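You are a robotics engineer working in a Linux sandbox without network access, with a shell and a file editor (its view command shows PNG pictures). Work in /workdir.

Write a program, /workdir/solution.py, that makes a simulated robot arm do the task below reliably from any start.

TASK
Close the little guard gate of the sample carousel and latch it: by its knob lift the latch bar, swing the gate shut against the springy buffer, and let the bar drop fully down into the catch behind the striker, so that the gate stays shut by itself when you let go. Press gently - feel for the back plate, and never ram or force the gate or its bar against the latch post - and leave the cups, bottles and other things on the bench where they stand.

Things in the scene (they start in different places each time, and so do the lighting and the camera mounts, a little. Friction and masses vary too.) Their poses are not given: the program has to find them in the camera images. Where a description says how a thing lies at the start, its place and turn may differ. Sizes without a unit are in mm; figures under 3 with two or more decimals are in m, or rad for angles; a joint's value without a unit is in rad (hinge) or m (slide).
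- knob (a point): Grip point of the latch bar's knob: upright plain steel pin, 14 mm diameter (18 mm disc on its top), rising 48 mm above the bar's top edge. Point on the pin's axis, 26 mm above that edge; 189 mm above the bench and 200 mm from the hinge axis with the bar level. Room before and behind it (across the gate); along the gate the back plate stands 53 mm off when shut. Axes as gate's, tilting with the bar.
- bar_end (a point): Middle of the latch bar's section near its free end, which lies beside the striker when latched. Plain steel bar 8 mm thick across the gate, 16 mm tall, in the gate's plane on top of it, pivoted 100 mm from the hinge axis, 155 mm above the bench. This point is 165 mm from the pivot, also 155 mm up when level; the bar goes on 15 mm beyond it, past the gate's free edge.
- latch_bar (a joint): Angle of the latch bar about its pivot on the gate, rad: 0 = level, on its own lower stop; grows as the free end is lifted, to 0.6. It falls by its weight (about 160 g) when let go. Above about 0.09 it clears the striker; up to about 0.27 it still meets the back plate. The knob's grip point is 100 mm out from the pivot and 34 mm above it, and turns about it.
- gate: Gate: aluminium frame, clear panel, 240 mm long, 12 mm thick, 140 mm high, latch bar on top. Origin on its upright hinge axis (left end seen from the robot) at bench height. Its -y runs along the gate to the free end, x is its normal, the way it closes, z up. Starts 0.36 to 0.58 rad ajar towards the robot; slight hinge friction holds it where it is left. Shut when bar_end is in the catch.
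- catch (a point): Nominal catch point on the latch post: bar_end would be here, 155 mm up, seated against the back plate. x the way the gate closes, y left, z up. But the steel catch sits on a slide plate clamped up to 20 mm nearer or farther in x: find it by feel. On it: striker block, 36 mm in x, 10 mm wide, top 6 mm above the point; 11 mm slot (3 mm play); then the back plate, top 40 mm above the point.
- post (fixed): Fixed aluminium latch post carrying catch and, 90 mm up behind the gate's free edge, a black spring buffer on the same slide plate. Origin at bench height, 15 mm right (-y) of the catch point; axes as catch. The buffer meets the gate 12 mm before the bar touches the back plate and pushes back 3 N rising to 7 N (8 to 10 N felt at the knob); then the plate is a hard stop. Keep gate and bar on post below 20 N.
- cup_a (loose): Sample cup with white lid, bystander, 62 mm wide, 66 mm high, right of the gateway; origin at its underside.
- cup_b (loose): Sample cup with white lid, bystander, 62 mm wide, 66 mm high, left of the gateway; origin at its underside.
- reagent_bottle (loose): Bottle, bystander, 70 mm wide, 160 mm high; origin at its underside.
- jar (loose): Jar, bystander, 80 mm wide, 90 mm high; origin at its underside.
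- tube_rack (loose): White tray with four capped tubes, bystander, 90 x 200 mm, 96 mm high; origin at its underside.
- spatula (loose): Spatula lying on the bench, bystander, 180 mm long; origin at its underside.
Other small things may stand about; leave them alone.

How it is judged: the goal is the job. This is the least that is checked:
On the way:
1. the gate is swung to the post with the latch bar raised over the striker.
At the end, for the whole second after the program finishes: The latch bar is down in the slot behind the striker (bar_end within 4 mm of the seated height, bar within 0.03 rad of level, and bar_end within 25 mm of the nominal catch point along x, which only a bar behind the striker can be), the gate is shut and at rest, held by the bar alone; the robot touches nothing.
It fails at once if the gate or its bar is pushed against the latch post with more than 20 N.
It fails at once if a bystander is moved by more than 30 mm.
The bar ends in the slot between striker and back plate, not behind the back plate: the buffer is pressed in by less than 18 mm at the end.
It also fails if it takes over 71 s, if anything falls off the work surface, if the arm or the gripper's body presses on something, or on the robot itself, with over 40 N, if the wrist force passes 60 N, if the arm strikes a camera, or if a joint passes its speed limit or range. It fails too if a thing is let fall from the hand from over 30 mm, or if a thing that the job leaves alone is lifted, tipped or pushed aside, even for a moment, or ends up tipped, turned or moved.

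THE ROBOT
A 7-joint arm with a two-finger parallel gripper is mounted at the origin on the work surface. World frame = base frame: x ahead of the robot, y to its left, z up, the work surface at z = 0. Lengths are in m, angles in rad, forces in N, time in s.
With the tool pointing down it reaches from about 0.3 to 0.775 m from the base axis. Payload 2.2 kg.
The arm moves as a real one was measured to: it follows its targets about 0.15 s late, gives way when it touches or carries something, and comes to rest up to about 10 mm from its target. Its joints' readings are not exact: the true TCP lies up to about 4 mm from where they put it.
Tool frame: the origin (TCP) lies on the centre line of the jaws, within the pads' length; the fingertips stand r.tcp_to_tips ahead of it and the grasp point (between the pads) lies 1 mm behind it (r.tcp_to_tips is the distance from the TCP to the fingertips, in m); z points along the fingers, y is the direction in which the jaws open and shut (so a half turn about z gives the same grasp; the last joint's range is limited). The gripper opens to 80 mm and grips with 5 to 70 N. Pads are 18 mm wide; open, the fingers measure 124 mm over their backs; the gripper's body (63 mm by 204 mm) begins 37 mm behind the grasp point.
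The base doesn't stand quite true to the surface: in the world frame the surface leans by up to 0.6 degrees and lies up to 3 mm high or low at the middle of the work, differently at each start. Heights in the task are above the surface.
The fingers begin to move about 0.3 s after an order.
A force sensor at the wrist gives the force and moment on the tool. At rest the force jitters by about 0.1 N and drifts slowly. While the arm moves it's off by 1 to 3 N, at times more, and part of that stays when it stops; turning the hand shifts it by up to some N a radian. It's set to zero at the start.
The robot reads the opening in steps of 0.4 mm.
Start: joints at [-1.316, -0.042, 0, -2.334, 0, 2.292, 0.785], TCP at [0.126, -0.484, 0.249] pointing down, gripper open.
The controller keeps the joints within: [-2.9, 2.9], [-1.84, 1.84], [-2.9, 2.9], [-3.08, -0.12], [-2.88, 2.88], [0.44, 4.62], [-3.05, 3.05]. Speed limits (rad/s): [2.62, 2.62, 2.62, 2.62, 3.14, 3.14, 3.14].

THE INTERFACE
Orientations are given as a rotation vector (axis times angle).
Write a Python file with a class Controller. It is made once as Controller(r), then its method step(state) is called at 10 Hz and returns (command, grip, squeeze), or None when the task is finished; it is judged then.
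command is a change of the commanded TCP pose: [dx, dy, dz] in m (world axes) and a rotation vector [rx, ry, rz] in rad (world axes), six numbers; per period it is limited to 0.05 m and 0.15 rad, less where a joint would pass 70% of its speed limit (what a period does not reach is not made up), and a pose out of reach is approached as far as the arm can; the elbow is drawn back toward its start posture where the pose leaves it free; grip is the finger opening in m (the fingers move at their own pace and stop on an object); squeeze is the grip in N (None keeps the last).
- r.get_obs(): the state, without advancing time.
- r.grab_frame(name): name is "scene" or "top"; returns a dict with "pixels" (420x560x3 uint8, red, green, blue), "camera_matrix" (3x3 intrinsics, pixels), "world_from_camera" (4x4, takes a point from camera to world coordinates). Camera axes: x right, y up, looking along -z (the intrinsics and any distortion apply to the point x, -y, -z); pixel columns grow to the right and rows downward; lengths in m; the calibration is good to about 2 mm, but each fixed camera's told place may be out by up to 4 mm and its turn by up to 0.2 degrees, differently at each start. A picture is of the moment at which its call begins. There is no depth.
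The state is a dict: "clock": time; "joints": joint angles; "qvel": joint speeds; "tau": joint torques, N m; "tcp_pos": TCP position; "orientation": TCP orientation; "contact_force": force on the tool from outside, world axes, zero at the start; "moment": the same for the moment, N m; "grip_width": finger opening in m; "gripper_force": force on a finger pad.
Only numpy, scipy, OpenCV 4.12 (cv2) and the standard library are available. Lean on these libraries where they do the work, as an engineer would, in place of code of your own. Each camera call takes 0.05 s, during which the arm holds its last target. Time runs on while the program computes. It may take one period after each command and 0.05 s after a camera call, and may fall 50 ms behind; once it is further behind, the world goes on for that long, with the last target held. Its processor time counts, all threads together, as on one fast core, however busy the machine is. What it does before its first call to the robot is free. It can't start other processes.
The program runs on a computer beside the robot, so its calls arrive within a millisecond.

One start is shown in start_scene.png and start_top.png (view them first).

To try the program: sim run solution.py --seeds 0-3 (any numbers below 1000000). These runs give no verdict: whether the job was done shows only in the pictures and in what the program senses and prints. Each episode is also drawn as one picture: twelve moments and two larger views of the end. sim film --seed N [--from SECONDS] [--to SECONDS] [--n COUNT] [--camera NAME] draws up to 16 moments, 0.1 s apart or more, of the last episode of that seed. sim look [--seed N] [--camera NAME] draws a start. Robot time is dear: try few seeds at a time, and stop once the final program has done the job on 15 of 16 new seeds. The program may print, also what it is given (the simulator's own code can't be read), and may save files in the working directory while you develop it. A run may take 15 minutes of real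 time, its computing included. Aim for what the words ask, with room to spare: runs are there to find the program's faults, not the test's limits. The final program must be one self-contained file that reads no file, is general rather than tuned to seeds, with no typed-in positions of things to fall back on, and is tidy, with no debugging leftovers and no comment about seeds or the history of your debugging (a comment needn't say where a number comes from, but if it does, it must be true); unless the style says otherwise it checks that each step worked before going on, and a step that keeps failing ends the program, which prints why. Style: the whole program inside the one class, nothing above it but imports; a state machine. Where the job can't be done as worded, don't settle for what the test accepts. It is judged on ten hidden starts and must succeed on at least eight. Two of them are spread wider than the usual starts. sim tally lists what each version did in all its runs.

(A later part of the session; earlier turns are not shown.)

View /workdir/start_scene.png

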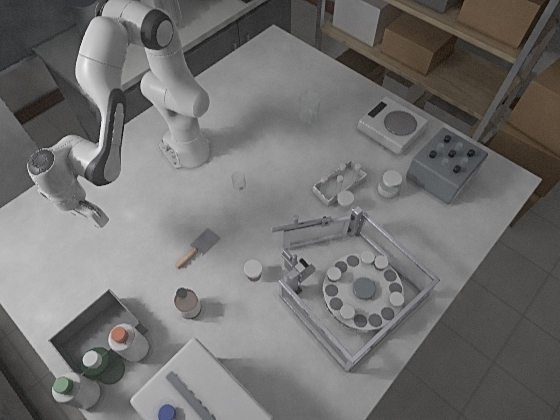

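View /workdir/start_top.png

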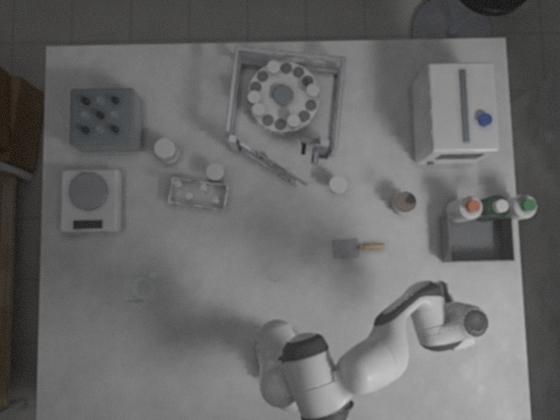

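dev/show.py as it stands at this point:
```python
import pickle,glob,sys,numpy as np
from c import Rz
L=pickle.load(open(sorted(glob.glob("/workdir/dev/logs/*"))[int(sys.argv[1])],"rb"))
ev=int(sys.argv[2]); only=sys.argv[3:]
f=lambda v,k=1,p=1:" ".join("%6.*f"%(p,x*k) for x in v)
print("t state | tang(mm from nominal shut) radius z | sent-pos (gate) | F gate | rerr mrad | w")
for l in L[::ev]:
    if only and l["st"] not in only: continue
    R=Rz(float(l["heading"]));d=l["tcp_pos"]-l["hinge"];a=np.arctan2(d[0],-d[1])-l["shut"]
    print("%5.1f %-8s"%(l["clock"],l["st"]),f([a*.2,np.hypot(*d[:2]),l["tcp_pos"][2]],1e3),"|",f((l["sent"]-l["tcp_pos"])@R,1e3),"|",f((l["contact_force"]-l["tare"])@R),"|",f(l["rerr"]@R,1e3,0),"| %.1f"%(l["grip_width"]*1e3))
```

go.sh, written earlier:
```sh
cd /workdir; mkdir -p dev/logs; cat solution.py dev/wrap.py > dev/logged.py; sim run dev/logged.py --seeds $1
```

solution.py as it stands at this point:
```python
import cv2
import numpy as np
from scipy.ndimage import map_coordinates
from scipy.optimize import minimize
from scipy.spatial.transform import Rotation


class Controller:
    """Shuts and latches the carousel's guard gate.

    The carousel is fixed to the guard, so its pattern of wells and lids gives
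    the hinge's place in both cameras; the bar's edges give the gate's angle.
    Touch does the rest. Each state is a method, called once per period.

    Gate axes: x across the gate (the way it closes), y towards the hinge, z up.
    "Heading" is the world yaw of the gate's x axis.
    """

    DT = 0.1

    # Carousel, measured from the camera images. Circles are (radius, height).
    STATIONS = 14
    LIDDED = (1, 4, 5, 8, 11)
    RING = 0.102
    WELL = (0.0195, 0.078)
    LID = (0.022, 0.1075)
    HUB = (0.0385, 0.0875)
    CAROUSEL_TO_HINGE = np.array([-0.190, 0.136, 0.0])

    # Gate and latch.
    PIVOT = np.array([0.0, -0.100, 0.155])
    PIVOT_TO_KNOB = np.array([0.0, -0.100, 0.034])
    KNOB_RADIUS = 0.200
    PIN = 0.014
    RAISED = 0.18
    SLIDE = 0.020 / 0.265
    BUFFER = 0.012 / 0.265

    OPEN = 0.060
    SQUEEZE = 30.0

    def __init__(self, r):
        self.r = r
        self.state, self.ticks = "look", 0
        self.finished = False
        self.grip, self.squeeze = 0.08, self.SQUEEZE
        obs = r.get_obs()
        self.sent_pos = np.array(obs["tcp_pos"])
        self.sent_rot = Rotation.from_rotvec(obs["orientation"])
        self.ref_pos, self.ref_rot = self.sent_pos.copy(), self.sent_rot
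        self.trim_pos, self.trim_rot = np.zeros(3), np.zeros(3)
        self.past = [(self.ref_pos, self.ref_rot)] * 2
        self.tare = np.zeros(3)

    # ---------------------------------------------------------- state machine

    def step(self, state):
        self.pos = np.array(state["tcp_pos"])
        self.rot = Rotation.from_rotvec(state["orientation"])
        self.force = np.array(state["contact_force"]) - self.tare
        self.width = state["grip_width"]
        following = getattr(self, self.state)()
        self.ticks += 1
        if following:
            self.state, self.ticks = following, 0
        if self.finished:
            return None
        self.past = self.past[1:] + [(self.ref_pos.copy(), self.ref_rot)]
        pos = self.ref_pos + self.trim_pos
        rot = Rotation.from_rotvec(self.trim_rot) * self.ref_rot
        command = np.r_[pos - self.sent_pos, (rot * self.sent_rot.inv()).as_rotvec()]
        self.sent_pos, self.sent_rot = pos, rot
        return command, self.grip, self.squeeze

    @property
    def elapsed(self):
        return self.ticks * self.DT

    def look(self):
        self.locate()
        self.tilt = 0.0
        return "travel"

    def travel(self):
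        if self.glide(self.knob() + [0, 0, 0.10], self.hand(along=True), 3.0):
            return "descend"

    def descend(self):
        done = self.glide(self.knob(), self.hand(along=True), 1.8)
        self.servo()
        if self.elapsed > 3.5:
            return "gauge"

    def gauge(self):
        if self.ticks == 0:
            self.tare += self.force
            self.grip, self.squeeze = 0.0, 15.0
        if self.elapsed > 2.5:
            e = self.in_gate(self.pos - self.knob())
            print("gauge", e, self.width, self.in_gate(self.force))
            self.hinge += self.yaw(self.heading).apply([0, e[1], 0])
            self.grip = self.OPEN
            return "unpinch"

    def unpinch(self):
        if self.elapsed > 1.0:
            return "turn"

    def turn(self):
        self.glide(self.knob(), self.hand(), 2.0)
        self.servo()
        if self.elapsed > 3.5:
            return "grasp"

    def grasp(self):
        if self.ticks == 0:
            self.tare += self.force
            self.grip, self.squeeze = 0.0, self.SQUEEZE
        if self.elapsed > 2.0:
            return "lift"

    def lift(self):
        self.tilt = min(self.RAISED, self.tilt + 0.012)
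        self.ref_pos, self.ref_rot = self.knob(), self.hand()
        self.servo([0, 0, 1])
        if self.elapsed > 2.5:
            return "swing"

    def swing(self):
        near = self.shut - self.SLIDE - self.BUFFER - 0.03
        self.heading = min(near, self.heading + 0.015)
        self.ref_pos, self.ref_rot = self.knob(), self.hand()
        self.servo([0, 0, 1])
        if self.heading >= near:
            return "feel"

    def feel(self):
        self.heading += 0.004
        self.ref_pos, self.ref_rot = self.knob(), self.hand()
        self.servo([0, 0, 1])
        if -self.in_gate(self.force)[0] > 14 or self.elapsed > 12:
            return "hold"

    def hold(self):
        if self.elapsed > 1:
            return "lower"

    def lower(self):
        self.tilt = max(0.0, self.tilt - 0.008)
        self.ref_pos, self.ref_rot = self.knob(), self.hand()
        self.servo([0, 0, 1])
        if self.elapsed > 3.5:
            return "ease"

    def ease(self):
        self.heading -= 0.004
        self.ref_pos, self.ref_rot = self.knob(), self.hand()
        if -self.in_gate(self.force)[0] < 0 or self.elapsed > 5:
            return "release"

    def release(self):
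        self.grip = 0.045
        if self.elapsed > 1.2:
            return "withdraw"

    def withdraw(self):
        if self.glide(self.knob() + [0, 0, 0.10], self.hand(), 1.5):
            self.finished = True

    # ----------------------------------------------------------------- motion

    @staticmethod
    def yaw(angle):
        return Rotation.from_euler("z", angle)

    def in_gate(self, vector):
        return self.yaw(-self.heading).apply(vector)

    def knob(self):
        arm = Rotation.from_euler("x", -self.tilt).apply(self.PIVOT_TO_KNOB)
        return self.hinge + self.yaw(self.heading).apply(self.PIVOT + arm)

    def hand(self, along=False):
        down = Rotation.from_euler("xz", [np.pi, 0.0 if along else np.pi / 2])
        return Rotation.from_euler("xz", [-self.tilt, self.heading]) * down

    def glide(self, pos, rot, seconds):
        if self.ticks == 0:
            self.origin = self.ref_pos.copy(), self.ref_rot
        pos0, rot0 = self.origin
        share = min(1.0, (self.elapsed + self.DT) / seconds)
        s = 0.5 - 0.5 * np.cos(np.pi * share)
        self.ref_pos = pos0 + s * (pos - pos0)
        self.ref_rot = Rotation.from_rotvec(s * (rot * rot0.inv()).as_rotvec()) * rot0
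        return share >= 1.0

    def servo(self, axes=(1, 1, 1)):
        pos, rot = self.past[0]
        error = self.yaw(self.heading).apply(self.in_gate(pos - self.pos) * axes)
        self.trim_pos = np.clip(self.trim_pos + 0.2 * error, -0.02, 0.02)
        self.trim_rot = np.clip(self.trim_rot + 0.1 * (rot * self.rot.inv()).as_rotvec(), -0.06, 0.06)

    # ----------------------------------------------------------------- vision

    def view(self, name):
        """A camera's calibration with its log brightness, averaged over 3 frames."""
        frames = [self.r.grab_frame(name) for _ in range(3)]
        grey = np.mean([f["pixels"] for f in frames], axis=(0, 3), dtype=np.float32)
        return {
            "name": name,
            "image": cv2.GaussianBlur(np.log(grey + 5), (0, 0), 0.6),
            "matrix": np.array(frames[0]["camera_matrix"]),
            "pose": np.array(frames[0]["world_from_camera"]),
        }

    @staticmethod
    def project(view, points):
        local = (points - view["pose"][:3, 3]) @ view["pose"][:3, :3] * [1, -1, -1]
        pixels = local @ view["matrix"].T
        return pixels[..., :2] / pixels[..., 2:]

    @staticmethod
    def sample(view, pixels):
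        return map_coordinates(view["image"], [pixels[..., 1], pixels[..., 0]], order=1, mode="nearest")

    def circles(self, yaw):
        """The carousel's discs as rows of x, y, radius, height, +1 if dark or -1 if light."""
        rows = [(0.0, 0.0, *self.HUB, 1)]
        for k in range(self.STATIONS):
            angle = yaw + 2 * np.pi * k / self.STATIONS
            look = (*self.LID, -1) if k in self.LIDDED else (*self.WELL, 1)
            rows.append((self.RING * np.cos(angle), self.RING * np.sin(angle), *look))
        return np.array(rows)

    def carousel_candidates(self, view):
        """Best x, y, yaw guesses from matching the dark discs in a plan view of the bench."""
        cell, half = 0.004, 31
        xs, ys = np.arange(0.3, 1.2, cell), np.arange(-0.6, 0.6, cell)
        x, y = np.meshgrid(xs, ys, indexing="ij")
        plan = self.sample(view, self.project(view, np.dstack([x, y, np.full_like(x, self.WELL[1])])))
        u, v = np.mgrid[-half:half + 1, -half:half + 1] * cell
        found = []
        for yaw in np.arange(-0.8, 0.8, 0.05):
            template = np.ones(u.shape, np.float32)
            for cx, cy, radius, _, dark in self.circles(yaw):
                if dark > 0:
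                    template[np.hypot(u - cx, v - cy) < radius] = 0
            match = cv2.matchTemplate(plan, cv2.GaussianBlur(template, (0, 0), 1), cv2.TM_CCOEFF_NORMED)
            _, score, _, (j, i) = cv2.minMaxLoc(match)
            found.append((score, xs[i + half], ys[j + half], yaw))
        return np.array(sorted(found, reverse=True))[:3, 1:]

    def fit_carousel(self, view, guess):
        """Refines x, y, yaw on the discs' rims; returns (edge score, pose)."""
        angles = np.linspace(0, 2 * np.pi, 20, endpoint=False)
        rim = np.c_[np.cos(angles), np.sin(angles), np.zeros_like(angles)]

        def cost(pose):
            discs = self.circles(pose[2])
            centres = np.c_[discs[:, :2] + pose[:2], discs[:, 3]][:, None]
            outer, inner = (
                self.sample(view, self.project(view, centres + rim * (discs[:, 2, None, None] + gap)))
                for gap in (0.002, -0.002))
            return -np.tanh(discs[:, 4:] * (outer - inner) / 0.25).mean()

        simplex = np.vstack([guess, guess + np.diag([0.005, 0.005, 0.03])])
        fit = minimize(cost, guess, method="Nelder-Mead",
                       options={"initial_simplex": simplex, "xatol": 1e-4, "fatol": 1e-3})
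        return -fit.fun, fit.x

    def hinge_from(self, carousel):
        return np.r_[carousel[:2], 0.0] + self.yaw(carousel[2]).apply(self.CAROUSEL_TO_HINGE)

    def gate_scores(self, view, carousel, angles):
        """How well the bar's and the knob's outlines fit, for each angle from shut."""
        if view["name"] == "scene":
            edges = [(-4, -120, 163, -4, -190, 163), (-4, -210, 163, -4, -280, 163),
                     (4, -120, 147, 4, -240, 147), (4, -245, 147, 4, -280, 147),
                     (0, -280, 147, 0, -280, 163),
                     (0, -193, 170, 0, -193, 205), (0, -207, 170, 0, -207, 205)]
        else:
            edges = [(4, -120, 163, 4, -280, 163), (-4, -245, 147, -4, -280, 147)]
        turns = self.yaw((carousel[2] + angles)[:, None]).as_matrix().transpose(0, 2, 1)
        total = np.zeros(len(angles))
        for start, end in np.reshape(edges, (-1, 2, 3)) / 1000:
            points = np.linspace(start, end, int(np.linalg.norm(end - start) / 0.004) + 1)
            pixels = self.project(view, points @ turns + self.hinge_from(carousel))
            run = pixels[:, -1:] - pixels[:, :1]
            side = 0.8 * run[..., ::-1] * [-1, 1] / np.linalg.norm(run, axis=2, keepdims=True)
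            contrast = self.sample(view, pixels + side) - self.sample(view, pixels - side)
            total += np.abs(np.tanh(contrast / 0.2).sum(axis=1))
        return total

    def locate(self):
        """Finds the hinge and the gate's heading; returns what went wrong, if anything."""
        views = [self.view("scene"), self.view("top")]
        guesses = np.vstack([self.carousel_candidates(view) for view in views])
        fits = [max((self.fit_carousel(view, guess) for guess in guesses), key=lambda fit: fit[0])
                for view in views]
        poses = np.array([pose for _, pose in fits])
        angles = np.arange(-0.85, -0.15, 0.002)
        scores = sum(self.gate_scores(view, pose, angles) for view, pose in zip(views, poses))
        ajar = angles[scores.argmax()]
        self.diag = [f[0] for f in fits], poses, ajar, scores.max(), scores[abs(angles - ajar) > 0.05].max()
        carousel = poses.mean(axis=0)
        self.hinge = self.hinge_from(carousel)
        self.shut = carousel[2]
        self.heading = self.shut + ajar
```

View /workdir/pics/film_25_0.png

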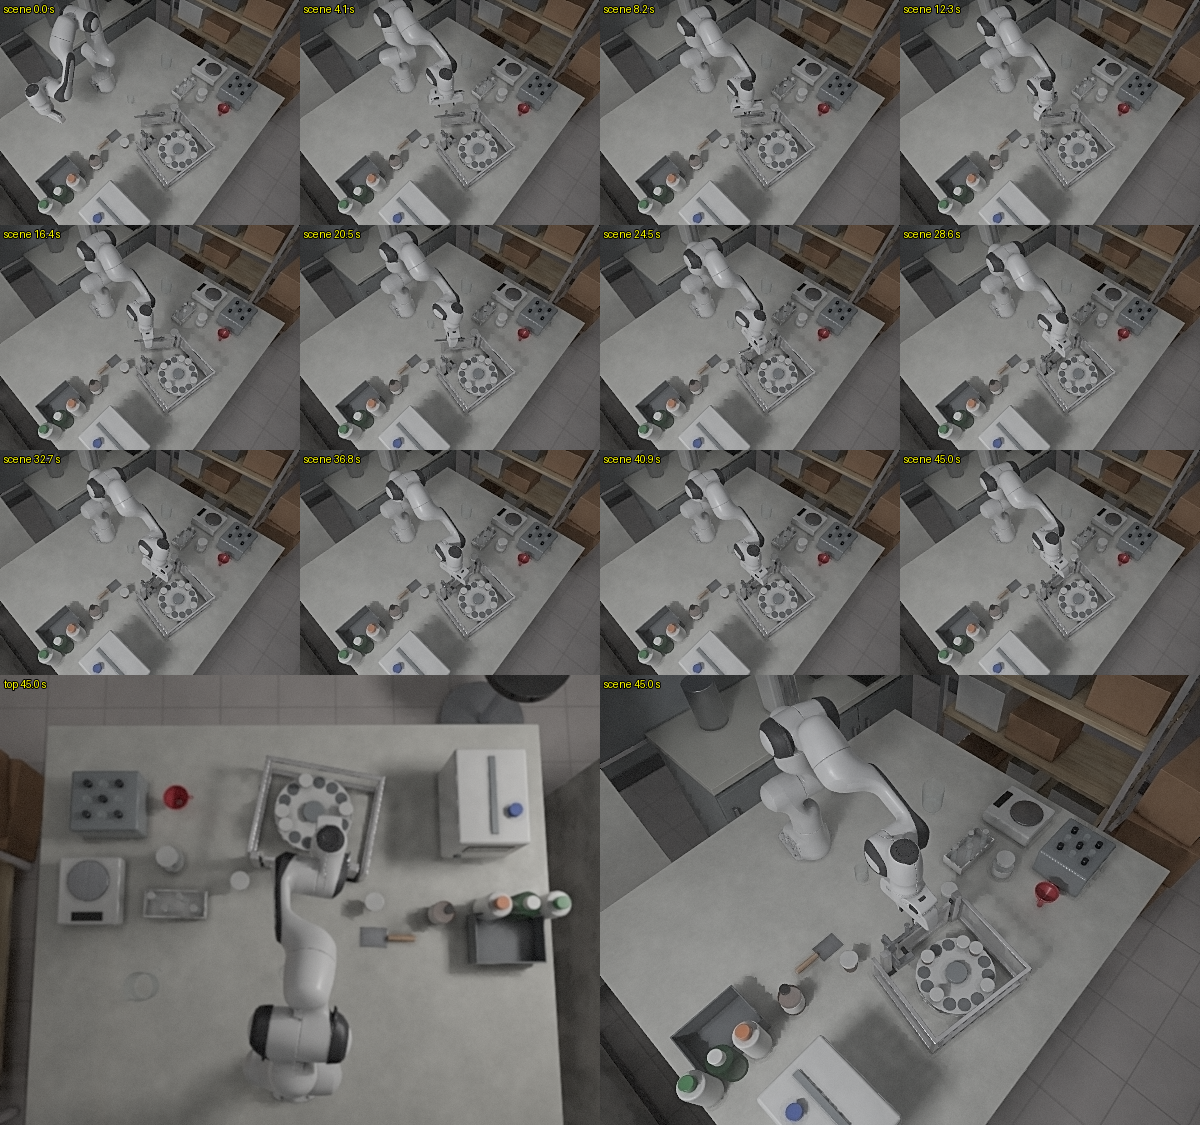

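```bash
cd /workdir; cat > /tmp/new.py <<'E'
import cv2
import numpy as np
from scipy.ndimage import map_coordinates
from scipy.optimize import minimize
from scipy.spatial.transform import Rotation


class Controller:
    """Shuts and latches the carousel's guard gate.

    The carousel is fixed to the guard, so its pattern of wells and lids gives
    the hinge's place, and the bar's outline then gives the gate's angle. Touch
    does the rest: a pinch along the gate centres the hand on the knob, and the
    back plate is where the knob stops although the push keeps growing.

    States, each a method that runs once a period and may name the next:
    look > travel > align > pinch > unpinch > align > pinch > lift > swing >
    feel > lower > seat > ease > release > withdraw > inspect.

    Gate axes: x the way it closes, y towards the hinge, z up. A heading is the
    world yaw of that x axis; tilt is the bar's angle. Units: m, rad, N, s.
    """

    DT = 0.1

    # The carousel, as measured in camera images. Discs are (radius, height).
    STATIONS = 14
    LIDDED = (1, 4, 5, 8, 11)
    RING = 0.102
    WELL = (0.0195, 0.078)
    LID = (0.022, 0.1075)
    HUB = (0.0385, 0.0875)
    CAROUSEL_TO_HINGE = np.array([-0.190, 0.136, 0.0])

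    # Edges of the bar and knob that each camera sees: two ends in gate axes, mm.
    OUTLINES = {
        "scene": [(-4, -120, 163, -4, -190, 163), (-4, -210, 163, -4, -280, 163),
                  (4, -120, 147, 4, -240, 147), (4, -245, 147, 4, -280, 147),
                  (0, -280, 147, 0, -280, 163),
                  (0, -193, 170, 0, -193, 205), (0, -207, 170, 0, -207, 205)],
        "top": [(4, -120, 163, 4, -280, 163), (-4, -245, 147, -4, -280, 147)],
    }

    # The gate and its latch.
    PIVOT = np.array([0.0, -0.100, 0.155])
    PIVOT_TO_KNOB = np.array([0.0, -0.100, 0.034])
    KNOB_RADIUS = 0.200
    PIN = 0.014
    RAISED = 0.18               # tilt that clears the striker and still meets the back plate
    SLIDE = 0.020 / 0.265       # the catch's range either way, as a gate angle
    BUFFER = 0.012 / 0.265      # the buffer's stroke, as a gate angle
    MARGIN = 0.05               # allowance on gate angles for camera and arm errors

    # The hand, and forces at the knob.
    OPEN = 0.060
    GAUGE_SQUEEZE = 15.0
    HOLD_SQUEEZE = 25.0
    PLATE_PUSH = 9.0            # a stall under less push may be the buffer's preload
    MAX_PUSH = 15.0
    MAX_FORCE = 22.0
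    TRIES = 3

    def __init__(self, r):
        self.r = r
        self.state, self.ticks, self.finished = "look", 0, False
        self.failures, self.fault = {}, None
        self.grip, self.squeeze = 0.08, self.HOLD_SQUEEZE
        self.along, self.centred, self.holding = True, False, False
        self.tilt = 0.0
        self.tare = np.zeros(3)
        self.trim = np.zeros(3)
        self.trail, self.refs = [], []
        obs = r.get_obs()
        self.ref_pos = self.sent_pos = np.array(obs["tcp_pos"])
        self.ref_rot = self.sent_rot = Rotation.from_rotvec(obs["orientation"])

    # ---------------------------------------------------------- state machine

    def step(self, state):
        self.pos = np.array(state["tcp_pos"])
        self.force = np.array(state["contact_force"]) - self.tare
        self.width = state["grip_width"]
        self.trail.append(self.pos)
        self.refs.append(self.ref_pos)
        if self.holding:
            offset = self.pos - self.hinge
            self.heading = np.arctan2(offset[0], -offset[1])

        following = self.guard() or getattr(self, self.state)()
        self.ticks += 1
        if following:
            self.state, self.ticks = following, 0
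        if self.finished:
            return None

        pos = self.ref_pos + self.trim
        command = np.r_[pos - self.sent_pos, (self.ref_rot * self.sent_rot.inv()).as_rotvec()]
        self.sent_pos, self.sent_rot = pos, self.ref_rot
        return command, self.grip, self.squeeze

    @property
    def elapsed(self):
        return self.ticks * self.DT

    def guard(self):
        """Checks that apply in every state."""
        if self.fault:
            return None
        if np.linalg.norm(self.force) > (self.MAX_FORCE if self.holding else 15.0):
            return self.give_up(f"unexpected force in state '{self.state}'")
        if self.holding and not self.on_pin():
            return self.give_up("the knob slipped out of the fingers")
        return None

    def retry(self, why, state):
        self.failures[why] = self.failures.get(why, 0) + 1
        if self.failures[why] >= self.TRIES:
            return self.give_up(why)
        print(f"Trying again: {why}.")
        return state

    def give_up(self, why):
        """Stops pushing; the hand then lets go and leaves, if it is at the gate."""
        print(f"Giving up: {why}.")
        self.fault = why
        self.ref_pos, self.trim = self.pos, np.zeros(3)
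        self.finished = self.state in ("look", "inspect")
        return "release"

    def look(self):
        problem = self.locate()
        if problem:
            return self.retry(problem, "look")
        print(f"Gate seen {self.shut - self.heading:.3f} rad ajar.")
        return "travel"

    def travel(self):
        above = self.knob() + [0, 0, 0.10]
        if self.glide(above, self.hand(), 3.0) and self.elapsed > 3.2:
            if np.linalg.norm(self.pos - above) > 0.02:
                return self.give_up("the arm did not arrive above the knob")
            return "align"

    def align(self):
        """Brings the open jaws round the knob, along or across the gate."""
        if not self.glide(self.knob(), self.hand(), 1.8) or self.elapsed < 2.1:
            return None
        self.servo(self.ref_pos)
        error = np.linalg.norm(self.ref_pos - self.pos)
        if error < 0.0012 or (self.elapsed > 4.5 and error < 0.003):
            return "pinch"
        if self.elapsed > 6.0:
            return self.give_up("the hand did not settle at the knob")

    def pinch(self):
        """Closes on the knob.

        Along the gate the knob cannot yield, so the hand is drawn onto its
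        centre; across the gate, the gate is drawn to the hand's centre.
        """
        if self.ticks == 0:
            self.tare = self.tare + self.force
            self.grip = 0.0
            self.squeeze = self.GAUGE_SQUEEZE if self.along else self.HOLD_SQUEEZE
        if self.elapsed < 1.5:
            return None
        if not self.on_pin():
            return self.retry("the fingers missed the knob", "unpinch")
        if self.along:
            shift = self.in_gate(self.pos - self.knob())[1]
            self.hinge = self.hinge + self.yaw(self.heading).apply([0, shift, 0])
            self.centred = True
            print(f"Knob felt {shift * 1000:+.1f} mm along the gate from where it was seen.")
        elif self.centred:
            self.hinge[2] += self.pos[2] - self.knob()[2]
            self.level_z, self.aim, self.holding = self.pos[2], self.heading, True
            return "lift"
        return "unpinch"

    def unpinch(self):
        self.grip = self.OPEN
        if self.width > self.OPEN - 0.015:
            self.along = not self.along
            return "align"
        if self.elapsed > 2.0:
            return self.give_up("the fingers did not open")

    def lift(self):
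        self.tilt = min(self.RAISED, self.tilt + 0.012)
        self.carry()
        if self.tilt == self.RAISED and abs(self.pos[2] - self.ref_pos[2]) < 0.002:
            return "swing"
        if self.elapsed > 4.0:
            return self.give_up("the bar did not lift")

    def swing(self):
        """Swings to just short of the nearest place where the buffer can be."""
        clear = self.shut - self.SLIDE - self.BUFFER - self.MARGIN
        self.aim = min(self.aim + 0.012, max(self.aim, clear))
        self.carry()
        if abs(self.pos[2] - self.ref_pos[2]) > 0.006:
            return self.give_up("the bar did not stay raised")
        if self.push() > self.PLATE_PUSH:
            return self.give_up("the gate is blocked")
        if self.aim >= clear:
            self.free_push = []
            return "feel"

    def feel(self):
        """Creeps through the buffer until the bar stalls on the back plate."""
        self.aim += 0.004
        self.carry()
        if self.heading < self.shut - self.SLIDE - self.BUFFER - self.MARGIN / 2 or not self.free_push:
            self.free_push.append(self.push())
        push = self.extra_push()
        wanted = self.PLATE_PUSH + 2.0 * sum(self.failures.get(why, 0) for why in self.UNLATCHED)
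        if self.heading > self.shut + self.SLIDE + self.MARGIN:
            return self.give_up("no back plate within the catch's range")
        if push > self.MAX_PUSH or (push > wanted and self.moved(8)[0] < 0.0005):
            if self.heading < self.shut - self.SLIDE - self.MARGIN:
                return self.give_up("the gate stopped short of the catch")
            self.plate, self.plate_push = self.heading, min(push, self.MAX_PUSH - 2.0)
            print(f"Back plate felt {self.plate - self.shut:+.3f} rad from nominal, pushing {push:.1f} N.")
            return "lower"
        if self.elapsed > 18.0:
            return self.give_up("the back plate was not felt in time")

    def lower(self):
        self.tilt = max(0.0, self.tilt - 0.008)
        self.press(self.plate_push)
        self.carry()
        if self.tilt == 0.0 or self.force[2] > 10.0:
            return "seat"

    def seat(self):
        """Sinks the hand until the bar stops, and checks that it is level there."""
        self.trim[2] -= 0.0004
        self.press(self.plate_push)
        self.carry(hold_height=False)
        if self.ticks < 4 or (abs(self.moved(4)[2]) > 0.0002 and self.elapsed < 2.0):
            return None
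        if self.pos[2] - self.level_z > 0.002:
            return self.retry(self.UNLATCHED[0], "reopen")
        return "ease"

    def ease(self):
        """Takes the push off: a latched gate comes back by the slot's play only."""
        self.press(-1.0)
        self.carry(hold_height=False)
        rebound = (self.plate - self.heading) * self.KNOB_RADIUS
        if rebound > 0.005:
            return self.retry(self.UNLATCHED[1], "reopen")
        if self.extra_push() < 1.0:
            print(f"Bar {(self.pos[2] - self.level_z) * 1000:+.1f} mm from level at the knob; "
                  f"the gate came back {rebound * 1000:.1f} mm and holds.")
            return "release"
        if self.elapsed > 6.0:
            return self.give_up("the push on the gate did not ease")

    def reopen(self):
        """Raises the bar again and backs off the plate for another try."""
        self.tilt = min(self.RAISED, self.tilt + 0.012)
        self.press(5.0)
        self.carry()
        if self.tilt == self.RAISED and abs(self.pos[2] - self.ref_pos[2]) < 0.002:
            return "feel"
        if self.elapsed > 4.0:
            return self.give_up("the bar did not lift again")

    def release(self):
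        self.grip, self.holding = self.OPEN, False
        if self.width > self.OPEN - 0.003:
            self.exit = self.pos + [0, 0, 0.12]
            return "withdraw"
        if self.elapsed > 2.5:
            print("Giving up: the fingers did not let go.")
            self.finished = True

    def withdraw(self):
        if self.glide(self.exit, self.ref_rot, 1.6) and self.elapsed > 2.0:
            self.finished = self.fault is not None
            return "inspect"

    def inspect(self):
        """Checks from the side that the hand is clear and the gate has stayed shut."""
        if self.exit[2] - self.pos[2] > 0.03:
            return self.give_up("the hand did not come clear of the knob")
        if "scene" in self.carousels:
            angles = np.arange(-0.7, 0.15, 0.002)
            angle = angles[self.gate_scores(self.view("scene"), angles).argmax()]
            if abs(self.shut + angle - self.heading) > self.MARGIN:
                return self.retry("the camera does not show the gate shut", "inspect")
            print(f"Gate seen at {angle:+.3f} rad from nominal after letting go.")
        print("Gate shut and latched.")
        self.finished = True

    # ------------------------------------------------------- motion and touch

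    @staticmethod
    def yaw(angle):
        return Rotation.from_euler("z", angle)

    def in_gate(self, vector):
        return self.yaw(-self.heading).apply(vector)

    def knob(self):
        arm = Rotation.from_euler("x", -self.tilt).apply(self.PIVOT_TO_KNOB)
        return self.hinge + self.yaw(self.heading).apply(self.PIVOT + arm)

    def hand(self):
        """The hand's orientation: pointing down the pin, jaws along or across the gate."""
        down = Rotation.from_euler("xz", [np.pi, 0.0 if self.along else np.pi / 2])
        return Rotation.from_euler("xz", [-self.tilt, self.heading]) * down

    def on_pin(self):
        return abs(self.width - self.PIN) < 0.002

    def push(self):
        return -self.in_gate(self.force)[0]

    def extra_push(self):
        """The push beyond what the sensor read while the gate swung freely."""
        return self.push() - np.median(self.free_push[-10:])

    def moved(self, ticks):
        return self.in_gate(self.pos - self.trail[-1 - ticks])

    def glide(self, pos, rot, seconds):
        """Moves the reference smoothly from where the state began; True once there."""
        if self.ticks == 0:
            self.origin = self.ref_pos, self.ref_rot
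        pos0, rot0 = self.origin
        share = min(1.0, (self.elapsed + self.DT) / seconds)
        blend = 0.5 - 0.5 * np.cos(np.pi * share)
        self.ref_pos = pos0 + blend * (pos - pos0)
        self.ref_rot = Rotation.from_rotvec(blend * (rot * rot0.inv()).as_rotvec()) * rot0
        return share >= 1.0

    def servo(self, target, axes=(1, 1, 1)):
        """Integrates the position error, which the soft arm would otherwise keep."""
        self.trim = np.clip(self.trim + 0.25 * (target - self.pos) * axes, -0.02, 0.02)

    def carry(self, hold_height=True):
        """Follows the held knob, leading it across the gate towards the heading aimed at."""
        lead = [(self.aim - self.heading) * self.KNOB_RADIUS, 0, 0]
        self.ref_pos = self.knob() + self.yaw(self.heading).apply(lead)
        self.ref_rot = self.hand()
        if hold_height:
            self.servo(self.refs[-2], axes=(0, 0, 1))

    def press(self, push):
        self.aim += np.clip(0.0015 * (push - self.extra_push()), -0.008, 0.004)

    # ----------------------------------------------------------------- vision

    def locate(self):
        """Finds the hinge and the gate's heading; returns what went wrong, if anything."""
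        views = [self.view("scene"), self.view("top")]
        guesses = np.vstack([self.carousel_guesses(view) for view in views])
        self.carousels = {}
        for view in views:
            score, pose = max((self.fit_carousel(view, guess) for guess in guesses), key=lambda fit: fit[0])
            if score > 0.35:
                self.carousels[view["name"]] = pose
        if not self.carousels:
            return "the carousel was not found"
        poses = np.array(list(self.carousels.values()))
        if np.ptp(poses, axis=0).max() > 0.03:
            return "the cameras disagree about the carousel"

        angles = np.arange(-0.85, -0.15, 0.002)
        scores = sum(self.gate_scores(view, angles) for view in views if view["name"] in self.carousels)
        angle = angles[scores.argmax()]
        if scores.max() < 1.1 * scores[abs(angles - angle) > 0.06].max():
            return "the latch bar was not found"
        carousel = poses.mean(axis=0)
        self.hinge, self.shut = self.hinge_from(carousel), carousel[2]
        self.heading = self.shut + angle
        return None

E
python3 - <<'E'
old=open('/workdir/solution.py').read(); new=open('/tmp/new.py').read()
v=old[old.index('    def view(self'):old.index('    def locate(self')].rstrip()+"\n"
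v=v.replace("carousel_candidates","carousel_guesses").replace("def gate_scores(self, view, carousel, angles)","def gate_scores(self, view, angles)")
a=v.index('        if view["name"] == "scene":');b=v.index('        turns =')
v=v[:a]+'        carousel = self.carousels[view["name"]]\n'+v[b:]
v=v.replace("np.reshape(edges,",'np.reshape(self.OUTLINES[view["name"]],')
new=new.replace('''        wanted = self.PLATE_PUSH + 2.0 * sum(self.failures.get(why, 0) for why in self.UNLATCHED)
''','').replace("push > wanted","push > self.least_push")
new=new.replace('self.retry(self.UNLATCHED[0], "reopen")','self.retry("the bar did not go down into the slot", "reopen")').replace('self.retry(self.UNLATCHED[1], "reopen")','self.retry("the bar did not hold the gate", "reopen")')
new=new.replace('''        self.tilt = 0.0
        self.tare''','''        self.tilt, self.least_push = 0.0, self.PLATE_PUSH
        self.tare''').replace('''backs off the plate for another try."""
''','''backs off the plate for another, firmer try."""
        self.least_push = self.plate_push + 1.5
''')
open('/workdir/solution.py','w').write(new+v)
E
bash dev/go.sh 1; cd dev; python3 show.py -1 2 align pinch lift swing feel lower seat ease release withdraw reopen
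```

```text
seed 1: stopped at 0.30 s: the program stopped with an error, or used up its computing time (0.3 s)
  peaks (forces smoothed over 0.04 s; joint_speed as a share of its limit): {'wrist_N': 0.04, 'joint_speed': 0.0}
  printed:
    Traceback (most recent call last):
      File "/workdir/dev/logged.py", line 471, in step
        self.log.append(dict(s, st=st, ref=self.ref_pos.copy(), sent=self.sent_pos.copy(), rerr=(self.rot*self.ref_rot.inv()).as_rotvec(), tare=self.tare.copy(),
                                                                                                 ^^^^^^^^
    AttributeError: 'Controller' object has no attribute 'rot'
    Gate seen 0.542 rad ajar.
1 run
t state | tang(mm from nominal shut) radius z | sent-pos (gate) | F gate | rerr mrad | w
 17.1 lift      -96.3  200.1  189.1 |   -3.2    2.3    4.4 |    0.8    0.2   -0.0 |     14      0     16 | 13.6
 17.3 lift      -96.4  200.0  189.2 |   -3.2    3.1    6.9 |    0.6   -1.7   -0.1 |     38      0     13 | 13.6
 17.5 lift      -96.4  199.8  189.6 |   -3.1    3.8    9.9 |    0.3   -4.0   -0.1 |     58     -3      6 | 13.6
 17.7 lift      -97.9  199.1  191.8 |   -1.7    4.1   11.4 |   -0.3   -3.2   -0.4 |     62     -8      3 | 13.6
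 17.9 lift      -98.6  197.7  195.8 |   -0.9    3.8   10.4 |    0.6   -1.5   -1.5 |     57     -7      1 | 13.6
 18.1 lift      -99.7  196.3  199.5 |    0.1    3.5    9.2 |    0.3   -0.2   -2.2 |     53     -6     -0 | 13.6
 18.3 lift     -101.0  194.8  202.9 |    1.4    3.1    7.7 |    1.2    0.6   -4.2 |     50     -5     -2 | 13.6
 18.5 lift     -102.1  193.4  206.0 |    2.4    2.9    6.2 |    1.4    1.3   -4.4 |     48     -6     -3 | 13.6
 18.7 lift     -102.2  192.5  207.8 |    2.4    1.9    3.8 |    0.8    0.3   -3.1 |     21     -4     -4 | 13.6
 18.9 lift     -102.2  192.2  208.3 |    2.4    1.7    2.5 |    0.1    0.8   -2.1 |      8     -2     -5 | 13.6
 19.1 lift     -102.2  192.3  208.1 |    2.4    1.8    2.0 |    0.2    0.3   -1.7 |      5     -2     -5 | 13.6
 19.3 lift     -102.2  192.4  207.9 |    2.4    1.9    1.6 |    0.1    0.1   -1.3 |      4     -2     -4 | 13.6
 19.5 lift     -102.2  192.5  207.6 |    2.4    2.0    1.2 |    0.0   -0.4   -0.8 |      3     -2     -4 | 13.6
 19.7 lift     -102.2  192.6  207.5 |    2.4    2.1    0.9 |   -0.0   -0.2   -0.6 |      3     -2     -3 | 13.6
 19.9 swing    -102.1  192.7  207.3 |    8.2    2.0    0.7 |    0.3   -0.9   -0.2 |      2     -2    -33 | 13.6
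 20.1 swing     -99.4  192.6  207.6 |   11.4    1.8   -0.0 |   -0.1   -1.0   -0.4 |     -2     -6    -57 | 13.6
 20.3 swing     -94.1  192.8  207.4 |   12.1    2.0   -0.3 |   -0.1   -1.7    0.7 |     -5     -6    -63 | 13.6
 20.5 swing     -88.1  192.9  207.5 |   12.2    2.2   -0.8 |   -0.5   -2.0    0.9 |     -6     -3    -60 | 13.6
 20.7 swing     -82.2  192.9  207.6 |   12.4    2.3   -1.4 |    0.3   -1.5    0.4 |     -8     -1    -56 | 13.6
 20.9 swing     -76.4  193.0  207.7 |   12.6    2.5   -2.0 |    0.5   -1.8    0.9 |     -9      2    -53 | 13.6
 21.1 swing     -70.6  193.1  207.7 |   12.9    2.6   -2.6 |    1.0   -2.3    1.3 |    -10      4    -50 | 13.6
 21.3 swing     -64.9  193.2  207.7 |   13.3    2.8   -3.1 |    1.1   -1.8    1.7 |    -10      7    -48 | 13.6
 21.5 swing     -59.2  193.3  207.7 |   13.7    2.9   -3.7 |    1.1   -2.9    1.5 |    -11      9    -46 | 13.6
 21.7 swing     -53.3  193.4  207.7 |   13.9    3.1   -4.2 |    1.0   -2.4    1.5 |    -11     10    -45 | 13.6
 21.9 swing     -47.2  193.7  207.5 |   13.9    3.4   -4.4 |    1.7   -3.3    3.1 |     -9      9    -43 | 13.6
 22.1 feel      -41.2  193.9  207.2 |    9.1    4.0   -4.6 |    2.1   -3.8    3.3 |     -7      7    -16 | 13.6
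 22.3 feel      -38.0  194.2  206.8 |    7.6    4.4   -4.3 |    1.7   -4.0    3.2 |     -6      7     -8 | 13.6
 22.5 feel      -36.6  194.2  206.8 |    7.8    4.4   -4.5 |    1.4   -4.1    2.5 |     -5      6     -7 | 13.6
 22.7 feel      -35.0  194.3  206.7 |    7.9    4.5   -4.5 |    1.7   -4.4    2.9 |     -4      4     -7 | 13.6
 22.9 feel      -33.4  194.4  206.5 |    7.8    4.7   -4.5 |    2.3   -3.3    2.8 |     -3      3     -7 | 13.6
 23.1 feel      -31.8  194.4  206.5 |    7.9    4.7   -4.5 |    1.3   -4.5    3.3 |     -3      3     -7 | 13.6
 23.3 feel      -30.1  194.5  206.4 |    7.9    4.8   -4.5 |    1.7   -4.3    2.9 |     -2      2     -7 | 13.6
 23.5 feel      -28.5  194.5  206.4 |    7.9    4.9   -4.5 |    1.8   -4.6    2.8 |     -2      2     -7 | 13.6
 23.7 feel      -26.9  194.6  206.4 |    7.9    5.0   -4.4 |    1.1   -4.4    2.6 |     -2      1     -7 | 13.6
 23.9 feel      -25.3  194.6  206.4 |    7.9    5.0   -4.4 |    1.6   -4.1    2.8 |     -1      1     -7 | 13.6
 24.1 feel      -23.7  194.7  206.3 |    7.9    5.1   -4.4 |    1.3   -4.0    2.5 |     -1      1     -7 | 13.6
 24.3 feel      -22.1  194.7  206.3 |    8.0    5.1   -4.4 |    2.1   -4.2    3.1 |     -1      1     -7 | 13.6
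 24.5 feel      -20.5  194.7  206.3 |    8.0    5.2   -4.4 |    1.7   -4.6    3.1 |     -1      0     -7 | 13.6
 24.7 feel      -18.9  194.8  206.3 |    8.0    5.2   -4.4 |    1.4   -4.1    2.9 |     -1      0     -7 | 13.6
 24.9 feel      -17.2  194.8  206.3 |    8.0    5.3   -4.4 |    1.8   -4.4    2.6 |     -1      0     -7 | 13.6
 25.1 feel      -15.7  194.8  206.3 |    8.0    5.3   -4.4 |    2.1   -4.2    2.8 |     -1      0     -7 | 13.6
 25.3 feel      -14.0  194.9  206.4 |    8.0    5.4   -4.4 |    2.0   -4.9    2.7 |     -1      0     -7 | 13.6
 25.5 feel      -12.4  194.9  206.3 |    8.1    5.4   -4.4 |    2.1   -4.2    2.7 |     -1      0     -7 | 13.6
 25.7 feel      -10.8  194.9  206.4 |    8.1    5.4   -4.4 |    1.7   -4.6    3.0 |     -0      0     -7 | 13.6
 25.9 feel       -9.2  194.9  206.4 |    8.1    5.5   -4.4 |    1.9   -4.6    2.9 |     -1     -0     -7 | 13.6
 26.1 feel       -7.6  195.0  206.4 |    8.1    5.5   -4.4 |    1.8   -4.9    3.4 |     -1     -0     -7 | 13.6
 26.3 feel       -6.0  195.0  206.4 |    8.1    5.6   -4.4 |    1.7   -4.7    2.7 |     -1     -0     -7 | 13.6
 26.5 feel       -4.4  195.0  206.4 |    8.1    5.6   -4.4 |    2.2   -4.7    2.9 |     -1     -0     -7 | 13.6
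 26.7 feel       -2.8  195.1  206.4 |    8.1    5.7   -4.4 |    1.9   -4.3    2.9 |     -1     -0     -7 | 13.6
 26.9 feel       -1.1  195.1  206.4 |    8.2    5.7   -4.5 |    1.2   -4.8    2.7 |     -1     -0     -7 | 13.6
 27.1 feel        0.5  195.1  206.4 |    8.2    5.7   -4.5 |    2.2   -4.7    2.8 |     -1     -0     -7 | 13.6
 27.3 feel        2.1  195.1  206.4 |    8.2    5.8   -4.5 |    2.1   -4.5    2.9 |     -1     -0     -7 | 13.6
 27.5 feel        3.7  195.2  206.4 |    8.2    5.8   -4.5 |    1.8   -4.4    3.2 |     -1     -0     -7 | 13.6
 27.7 feel        5.3  195.2  206.4 |    8.2    5.9   -4.5 |    1.5   -4.7    2.7 |     -1     -0     -7 | 13.6
 27.9 feel        6.9  195.2  206.4 |    8.2    5.9   -4.6 |    1.7   -5.2    3.0 |     -1     -0     -7 | 13.6
 28.1 feel        8.5  195.2  206.4 |    8.2    6.0   -4.6 |    2.0   -4.9    3.1 |     -2     -0     -7 | 13.6
 28.3 feel       10.2  195.3  206.4 |    8.3    6.0   -4.6 |    1.5   -4.6    2.4 |     -2     -0     -7 | 13.6
 28.5 feel       10.6  195.5  206.0 |    9.4    6.2   -4.2 |   -0.0   -4.7    3.4 |     -2      1     -8 | 13.6
 28.7 feel       10.7  195.5  205.9 |   10.9    6.1   -3.9 |   -0.8   -4.5    2.9 |     -2      2     -9 | 13.6
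 28.9 feel       11.5  195.5  205.8 |   11.8    6.1   -3.6 |   -1.8   -4.5    3.2 |     -2      3     -9 | 13.6
 29.1 feel       12.5  195.6  205.8 |   12.4    6.1   -3.4 |   -2.0   -4.5    3.0 |     -2      4     -9 | 13.6
 29.3 feel       13.5  195.5  205.8 |   13.0    6.0   -3.2 |   -2.7   -4.9    3.1 |     -3      5     -9 | 13.6
 29.5 feel       14.4  195.5  205.8 |   13.7    6.0   -3.0 |   -3.5   -4.5    3.3 |     -3      6     -8 | 13.6
 29.7 feel       15.3  195.5  205.9 |   14.4    5.9   -2.8 |   -3.6   -4.3    2.2 |     -3      6     -8 | 13.6
 29.9 feel       16.2  195.5  205.9 |   15.1    5.9   -2.6 |   -4.2   -4.3    2.7 |     -3      7     -7 | 13.6
 30.1 feel       17.1  195.4  205.9 |   15.7    5.8   -2.5 |   -4.6   -4.7    2.8 |     -3      8     -8 | 13.6
 30.3 feel       18.0  195.4  206.0 |   16.5    5.7   -2.4 |   -4.7   -3.9    2.6 |     -3      8     -8 | 13.6
 30.5 feel       18.5  195.4  205.9 |   17.6    5.6   -2.2 |   -6.2   -3.5    2.4 |     -3     10     -7 | 13.6
 30.7 feel       18.5  195.3  205.9 |   19.1    5.4   -2.0 |   -7.7   -3.8    3.1 |     -3     11     -7 | 13.6
 30.9 feel       18.6  195.3  205.9 |   20.6    5.2   -1.8 |   -8.9   -3.4    3.5 |     -3     13     -6 | 13.6
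 31.1 feel       18.6  195.2  205.9 |   22.2    5.0   -1.7 |  -10.0   -3.2    3.4 |     -3     14     -7 | 13.6
 31.3 feel       18.7  195.2  205.9 |   23.7    4.7   -1.5 |  -11.1   -2.8    3.1 |     -3     15     -7 | 13.6
 31.5 feel       18.7  195.1  205.9 |   25.2    4.5   -1.3 |  -12.7   -2.4    3.6 |     -3     17     -7 | 13.6
 31.7 feel       18.7  195.0  205.9 |   26.8    4.2   -1.2 |  -13.4   -2.5    3.5 |     -2     18     -8 | 13.6
 31.9 feel       18.8  195.0  206.0 |   28.3    3.9   -1.0 |  -14.4   -2.2    3.4 |     -1     19     -9 | 13.6
 33.3 lower      18.8  194.9  206.0 |   28.3    3.0   -2.4 |  -15.0   -2.5    3.8 |    -16     21      2 | 13.6
 33.5 lower      18.8  195.0  205.8 |   28.3    2.3   -3.9 |  -15.9   -2.2    4.7 |    -23     21      2 | 13.6
 33.7 lower      18.8  195.6  204.5 |   28.4    2.1   -4.5 |  -16.2   -2.9    5.1 |    -24     20      4 | 13.6
 33.9 lower      18.8  196.3  202.9 |   28.5    2.1   -4.9 |  -17.0   -2.5    5.0 |    -24     19      4 | 13.6
 34.1 lower      18.8  197.2  200.9 |   28.6    2.3   -4.7 |  -17.9   -2.2    4.5 |    -23     18      4 | 13.6
 34.3 lower      18.8  198.0  199.1 |   28.7    2.4   -4.6 |  -18.1   -1.9    4.8 |    -21     17      4 | 13.6
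 34.5 lower      18.8  198.7  197.3 |   28.8    2.4   -4.4 |  -17.8   -1.7    4.5 |    -20     15      5 | 13.6
 34.7 lower      18.8  199.3  195.7 |   29.0    2.4   -4.3 |  -17.2   -1.8    5.2 |    -19     13      5 | 13.6
 34.9 lower      18.7  199.9  193.9 |   29.1    2.4   -4.1 |  -17.2   -1.3    4.6 |    -18     12      6 | 13.6
 35.1 lower      18.7  200.5  192.3 |   29.2    2.3   -4.0 |  -16.4   -2.2    3.9 |    -17      9      7 | 13.6
 35.3 lower      18.7  201.0  190.8 |   29.3    2.3   -3.9 |  -16.7   -2.5    4.3 |    -17      8      7 | 13.6
 35.5 lower      18.8  201.4  189.5 |   29.3    2.5   -3.0 |  -20.2   -1.6    7.5 |     -5      6      7 | 13.6
 35.7 lower      18.8  201.3  189.5 |   29.2    2.5   -3.2 |  -20.2   -1.1    8.1 |      4      4      8 | 13.6
 35.9 lower      18.8  201.3  189.5 |   29.3    2.5   -3.4 |  -20.1   -1.1    8.0 |      4      4      8 | 13.6
 36.1 lower      18.8  201.3  189.5 |   29.2    2.5   -3.6 |  -20.1   -1.1    7.8 |      4      4      8 | 13.6
 36.3 lower      18.8  201.3  189.5 |   29.3    2.5   -3.8 |  -20.4   -1.3    8.2 |      4      4      8 | 13.6
 36.5 lower      18.8  201.3  189.5 |   29.3    2.5   -4.0 |  -20.2   -1.3    8.0 |      4      4      8 | 13.6
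 36.7 lower      18.8  201.3  189.5 |   29.2    2.5   -4.2 |  -20.3   -1.3    7.9 |      4      4      8 | 13.6
 36.9 ease       18.8  201.3  189.5 |   28.4    2.6   -4.3 |  -20.5   -1.5    7.9 |      4      4     12 | 13.6
 37.1 ease       18.8  201.3  189.5 |   26.8    2.8   -4.3 |  -20.1   -1.3    8.1 |      4      4     20 | 13.6
 37.3 ease       18.8  201.3  189.5 |   25.2    3.1   -4.3 |  -20.1   -1.1    8.1 |      4      4     28 | 13.6
 37.5 ease       18.7  201.4  189.4 |   23.6    3.3   -4.3 |  -19.4   -0.8    8.4 |      5      4     35 | 13.6
 37.7 ease       18.7  201.4  189.4 |   22.0    3.5   -4.2 |  -18.4   -1.4    9.0 |      5      4     38 | 13.6
 37.9 ease       18.7  201.4  189.4 |   20.4    3.6   -4.2 |  -17.8   -1.5    9.3 |      5      4     41 | 13.6
 38.1 ease       18.6  201.4  189.3 |   18.8    3.8   -4.1 |  -16.8   -1.4    9.5 |      6      4     44 | 13.6
 38.3 ease       18.6  201.4  189.3 |   17.3    4.0   -4.1 |  -15.7   -1.8   10.0 |      6      4     47 | 13.6
 38.5 ease       18.5  201.4  189.3 |   15.7    4.1   -4.1 |  -14.8   -1.9   10.5 |      6      4     49 | 13.6
 38.7 ease       18.5  201.4  189.2 |   14.1    4.2   -4.0 |  -13.7   -2.0   10.0 |      5      2     52 | 13.6
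 38.9 ease       18.4  201.5  189.2 |   12.5    4.4   -4.0 |  -12.2   -1.9   10.0 |      5     -1     55 | 13.6
 39.1 ease       18.4  201.5  189.2 |   10.9    4.4   -4.0 |  -10.6   -1.9    9.8 |      4     -4     58 | 13.6
 39.3 ease       18.4  201.5  189.2 |    9.3    4.6   -4.0 |   -9.5   -2.1    9.1 |      4     -7     60 | 13.6
 39.5 ease       18.3  201.5  189.2 |    7.7    4.7   -4.0 |   -8.1   -2.3    9.2 |      4    -11     61 | 13.6
 39.7 ease       18.2  201.6  189.1 |    6.2    4.8   -4.0 |   -6.8   -2.5    9.1 |      4    -14     61 | 13.6
 39.9 ease       17.5  201.6  189.1 |    5.3    4.8   -4.0 |   -6.2   -2.7    8.9 |      4    -15     61 | 13.6
 40.1 ease       16.6  201.6  189.1 |    4.5    4.8   -4.0 |   -5.3   -2.5    8.0 |      4    -17     61 | 13.6
 40.3 ease       16.6  201.6  189.1 |    2.9    4.8   -3.9 |   -4.1   -2.3    8.3 |      4    -20     61 | 13.6
 40.5 ease       16.5  201.5  189.1 |    1.3    4.8   -3.9 |   -2.2   -2.1    7.6 |      4    -24     61 | 13.6
 40.7 ease       16.5  201.5  189.0 |   -0.3    4.7   -3.8 |   -0.9   -1.3    6.8 |      4    -27     61 | 13.6
 40.9 ease       16.4  201.4  189.0 |   -1.9    4.7   -3.8 |    0.0   -1.8    6.9 |      4    -31     61 | 13.6
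 41.1 release    16.4  201.4  188.9 |   -1.8    4.6   -3.8 |    1.3   -2.2    7.2 |      4    -34     53 | 13.6
 41.3 release    16.4  201.4  188.9 |   -1.8    4.6   -3.7 |    1.5   -1.9    6.7 |      4    -36     50 | 13.6
 41.5 release    13.3  199.4  184.6 |    1.3    2.6    0.6 |    1.4   -0.8   -0.2 |      8    -34     39 | 29.1
 41.7 release    13.3  199.3  184.2 |    1.3    2.6    1.0 |    1.4   -0.8    0.4 |      8    -36     36 | 44.2
 41.9 release    13.3  199.3  184.2 |    1.2    2.6    1.0 |    1.1   -0.6    0.6 |      8    -36     35 | 45.0
 42.1 release    13.3  199.4  184.2 |    1.2    2.6    1.0 |    1.4   -0.4    0.5 |      8    -36     35 | 45.0
 42.3 withdraw   13.3  199.4  184.2 |    1.2    2.6    2.1 |    1.4   -0.7    0.5 |      8    -36     35 | 45.0
 42.5 withdraw   13.4  199.3  184.2 |    1.2    2.6   10.5 |    1.2   -0.7    0.4 |      8    -36     35 | 45.0
 42.7 withdraw   14.3  199.4  187.3 |    0.2    2.7   22.9 |    1.8   -1.4   -0.0 |      8    -42     35 | 45.0
 42.9 withdraw   18.2  199.6  201.6 |   -3.6    2.9   28.4 |    2.1   -0.1   -0.8 |      7    -66     34 | 45.0
 43.1 withdraw   19.0  199.6  221.3 |   -4.4    2.8   29.4 |    1.7   -0.0    0.9 |      7    -75     33 | 45.0
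 43.3 withdraw   18.8  199.4  242.9 |   -4.2    2.6   25.7 |    1.7   -1.6    0.6 |      8    -77     33 | 45.0
 43.5 withdraw   18.4  199.2  262.0 |   -3.8    2.5   18.9 |    1.8   -1.0    0.0 |      9    -76     32 | 45.0
 43.7 withdraw   18.0  199.1  275.5 |   -3.4    2.4    8.6 |    2.1   -1.4    0.8 |     10    -75     32 | 45.0
```

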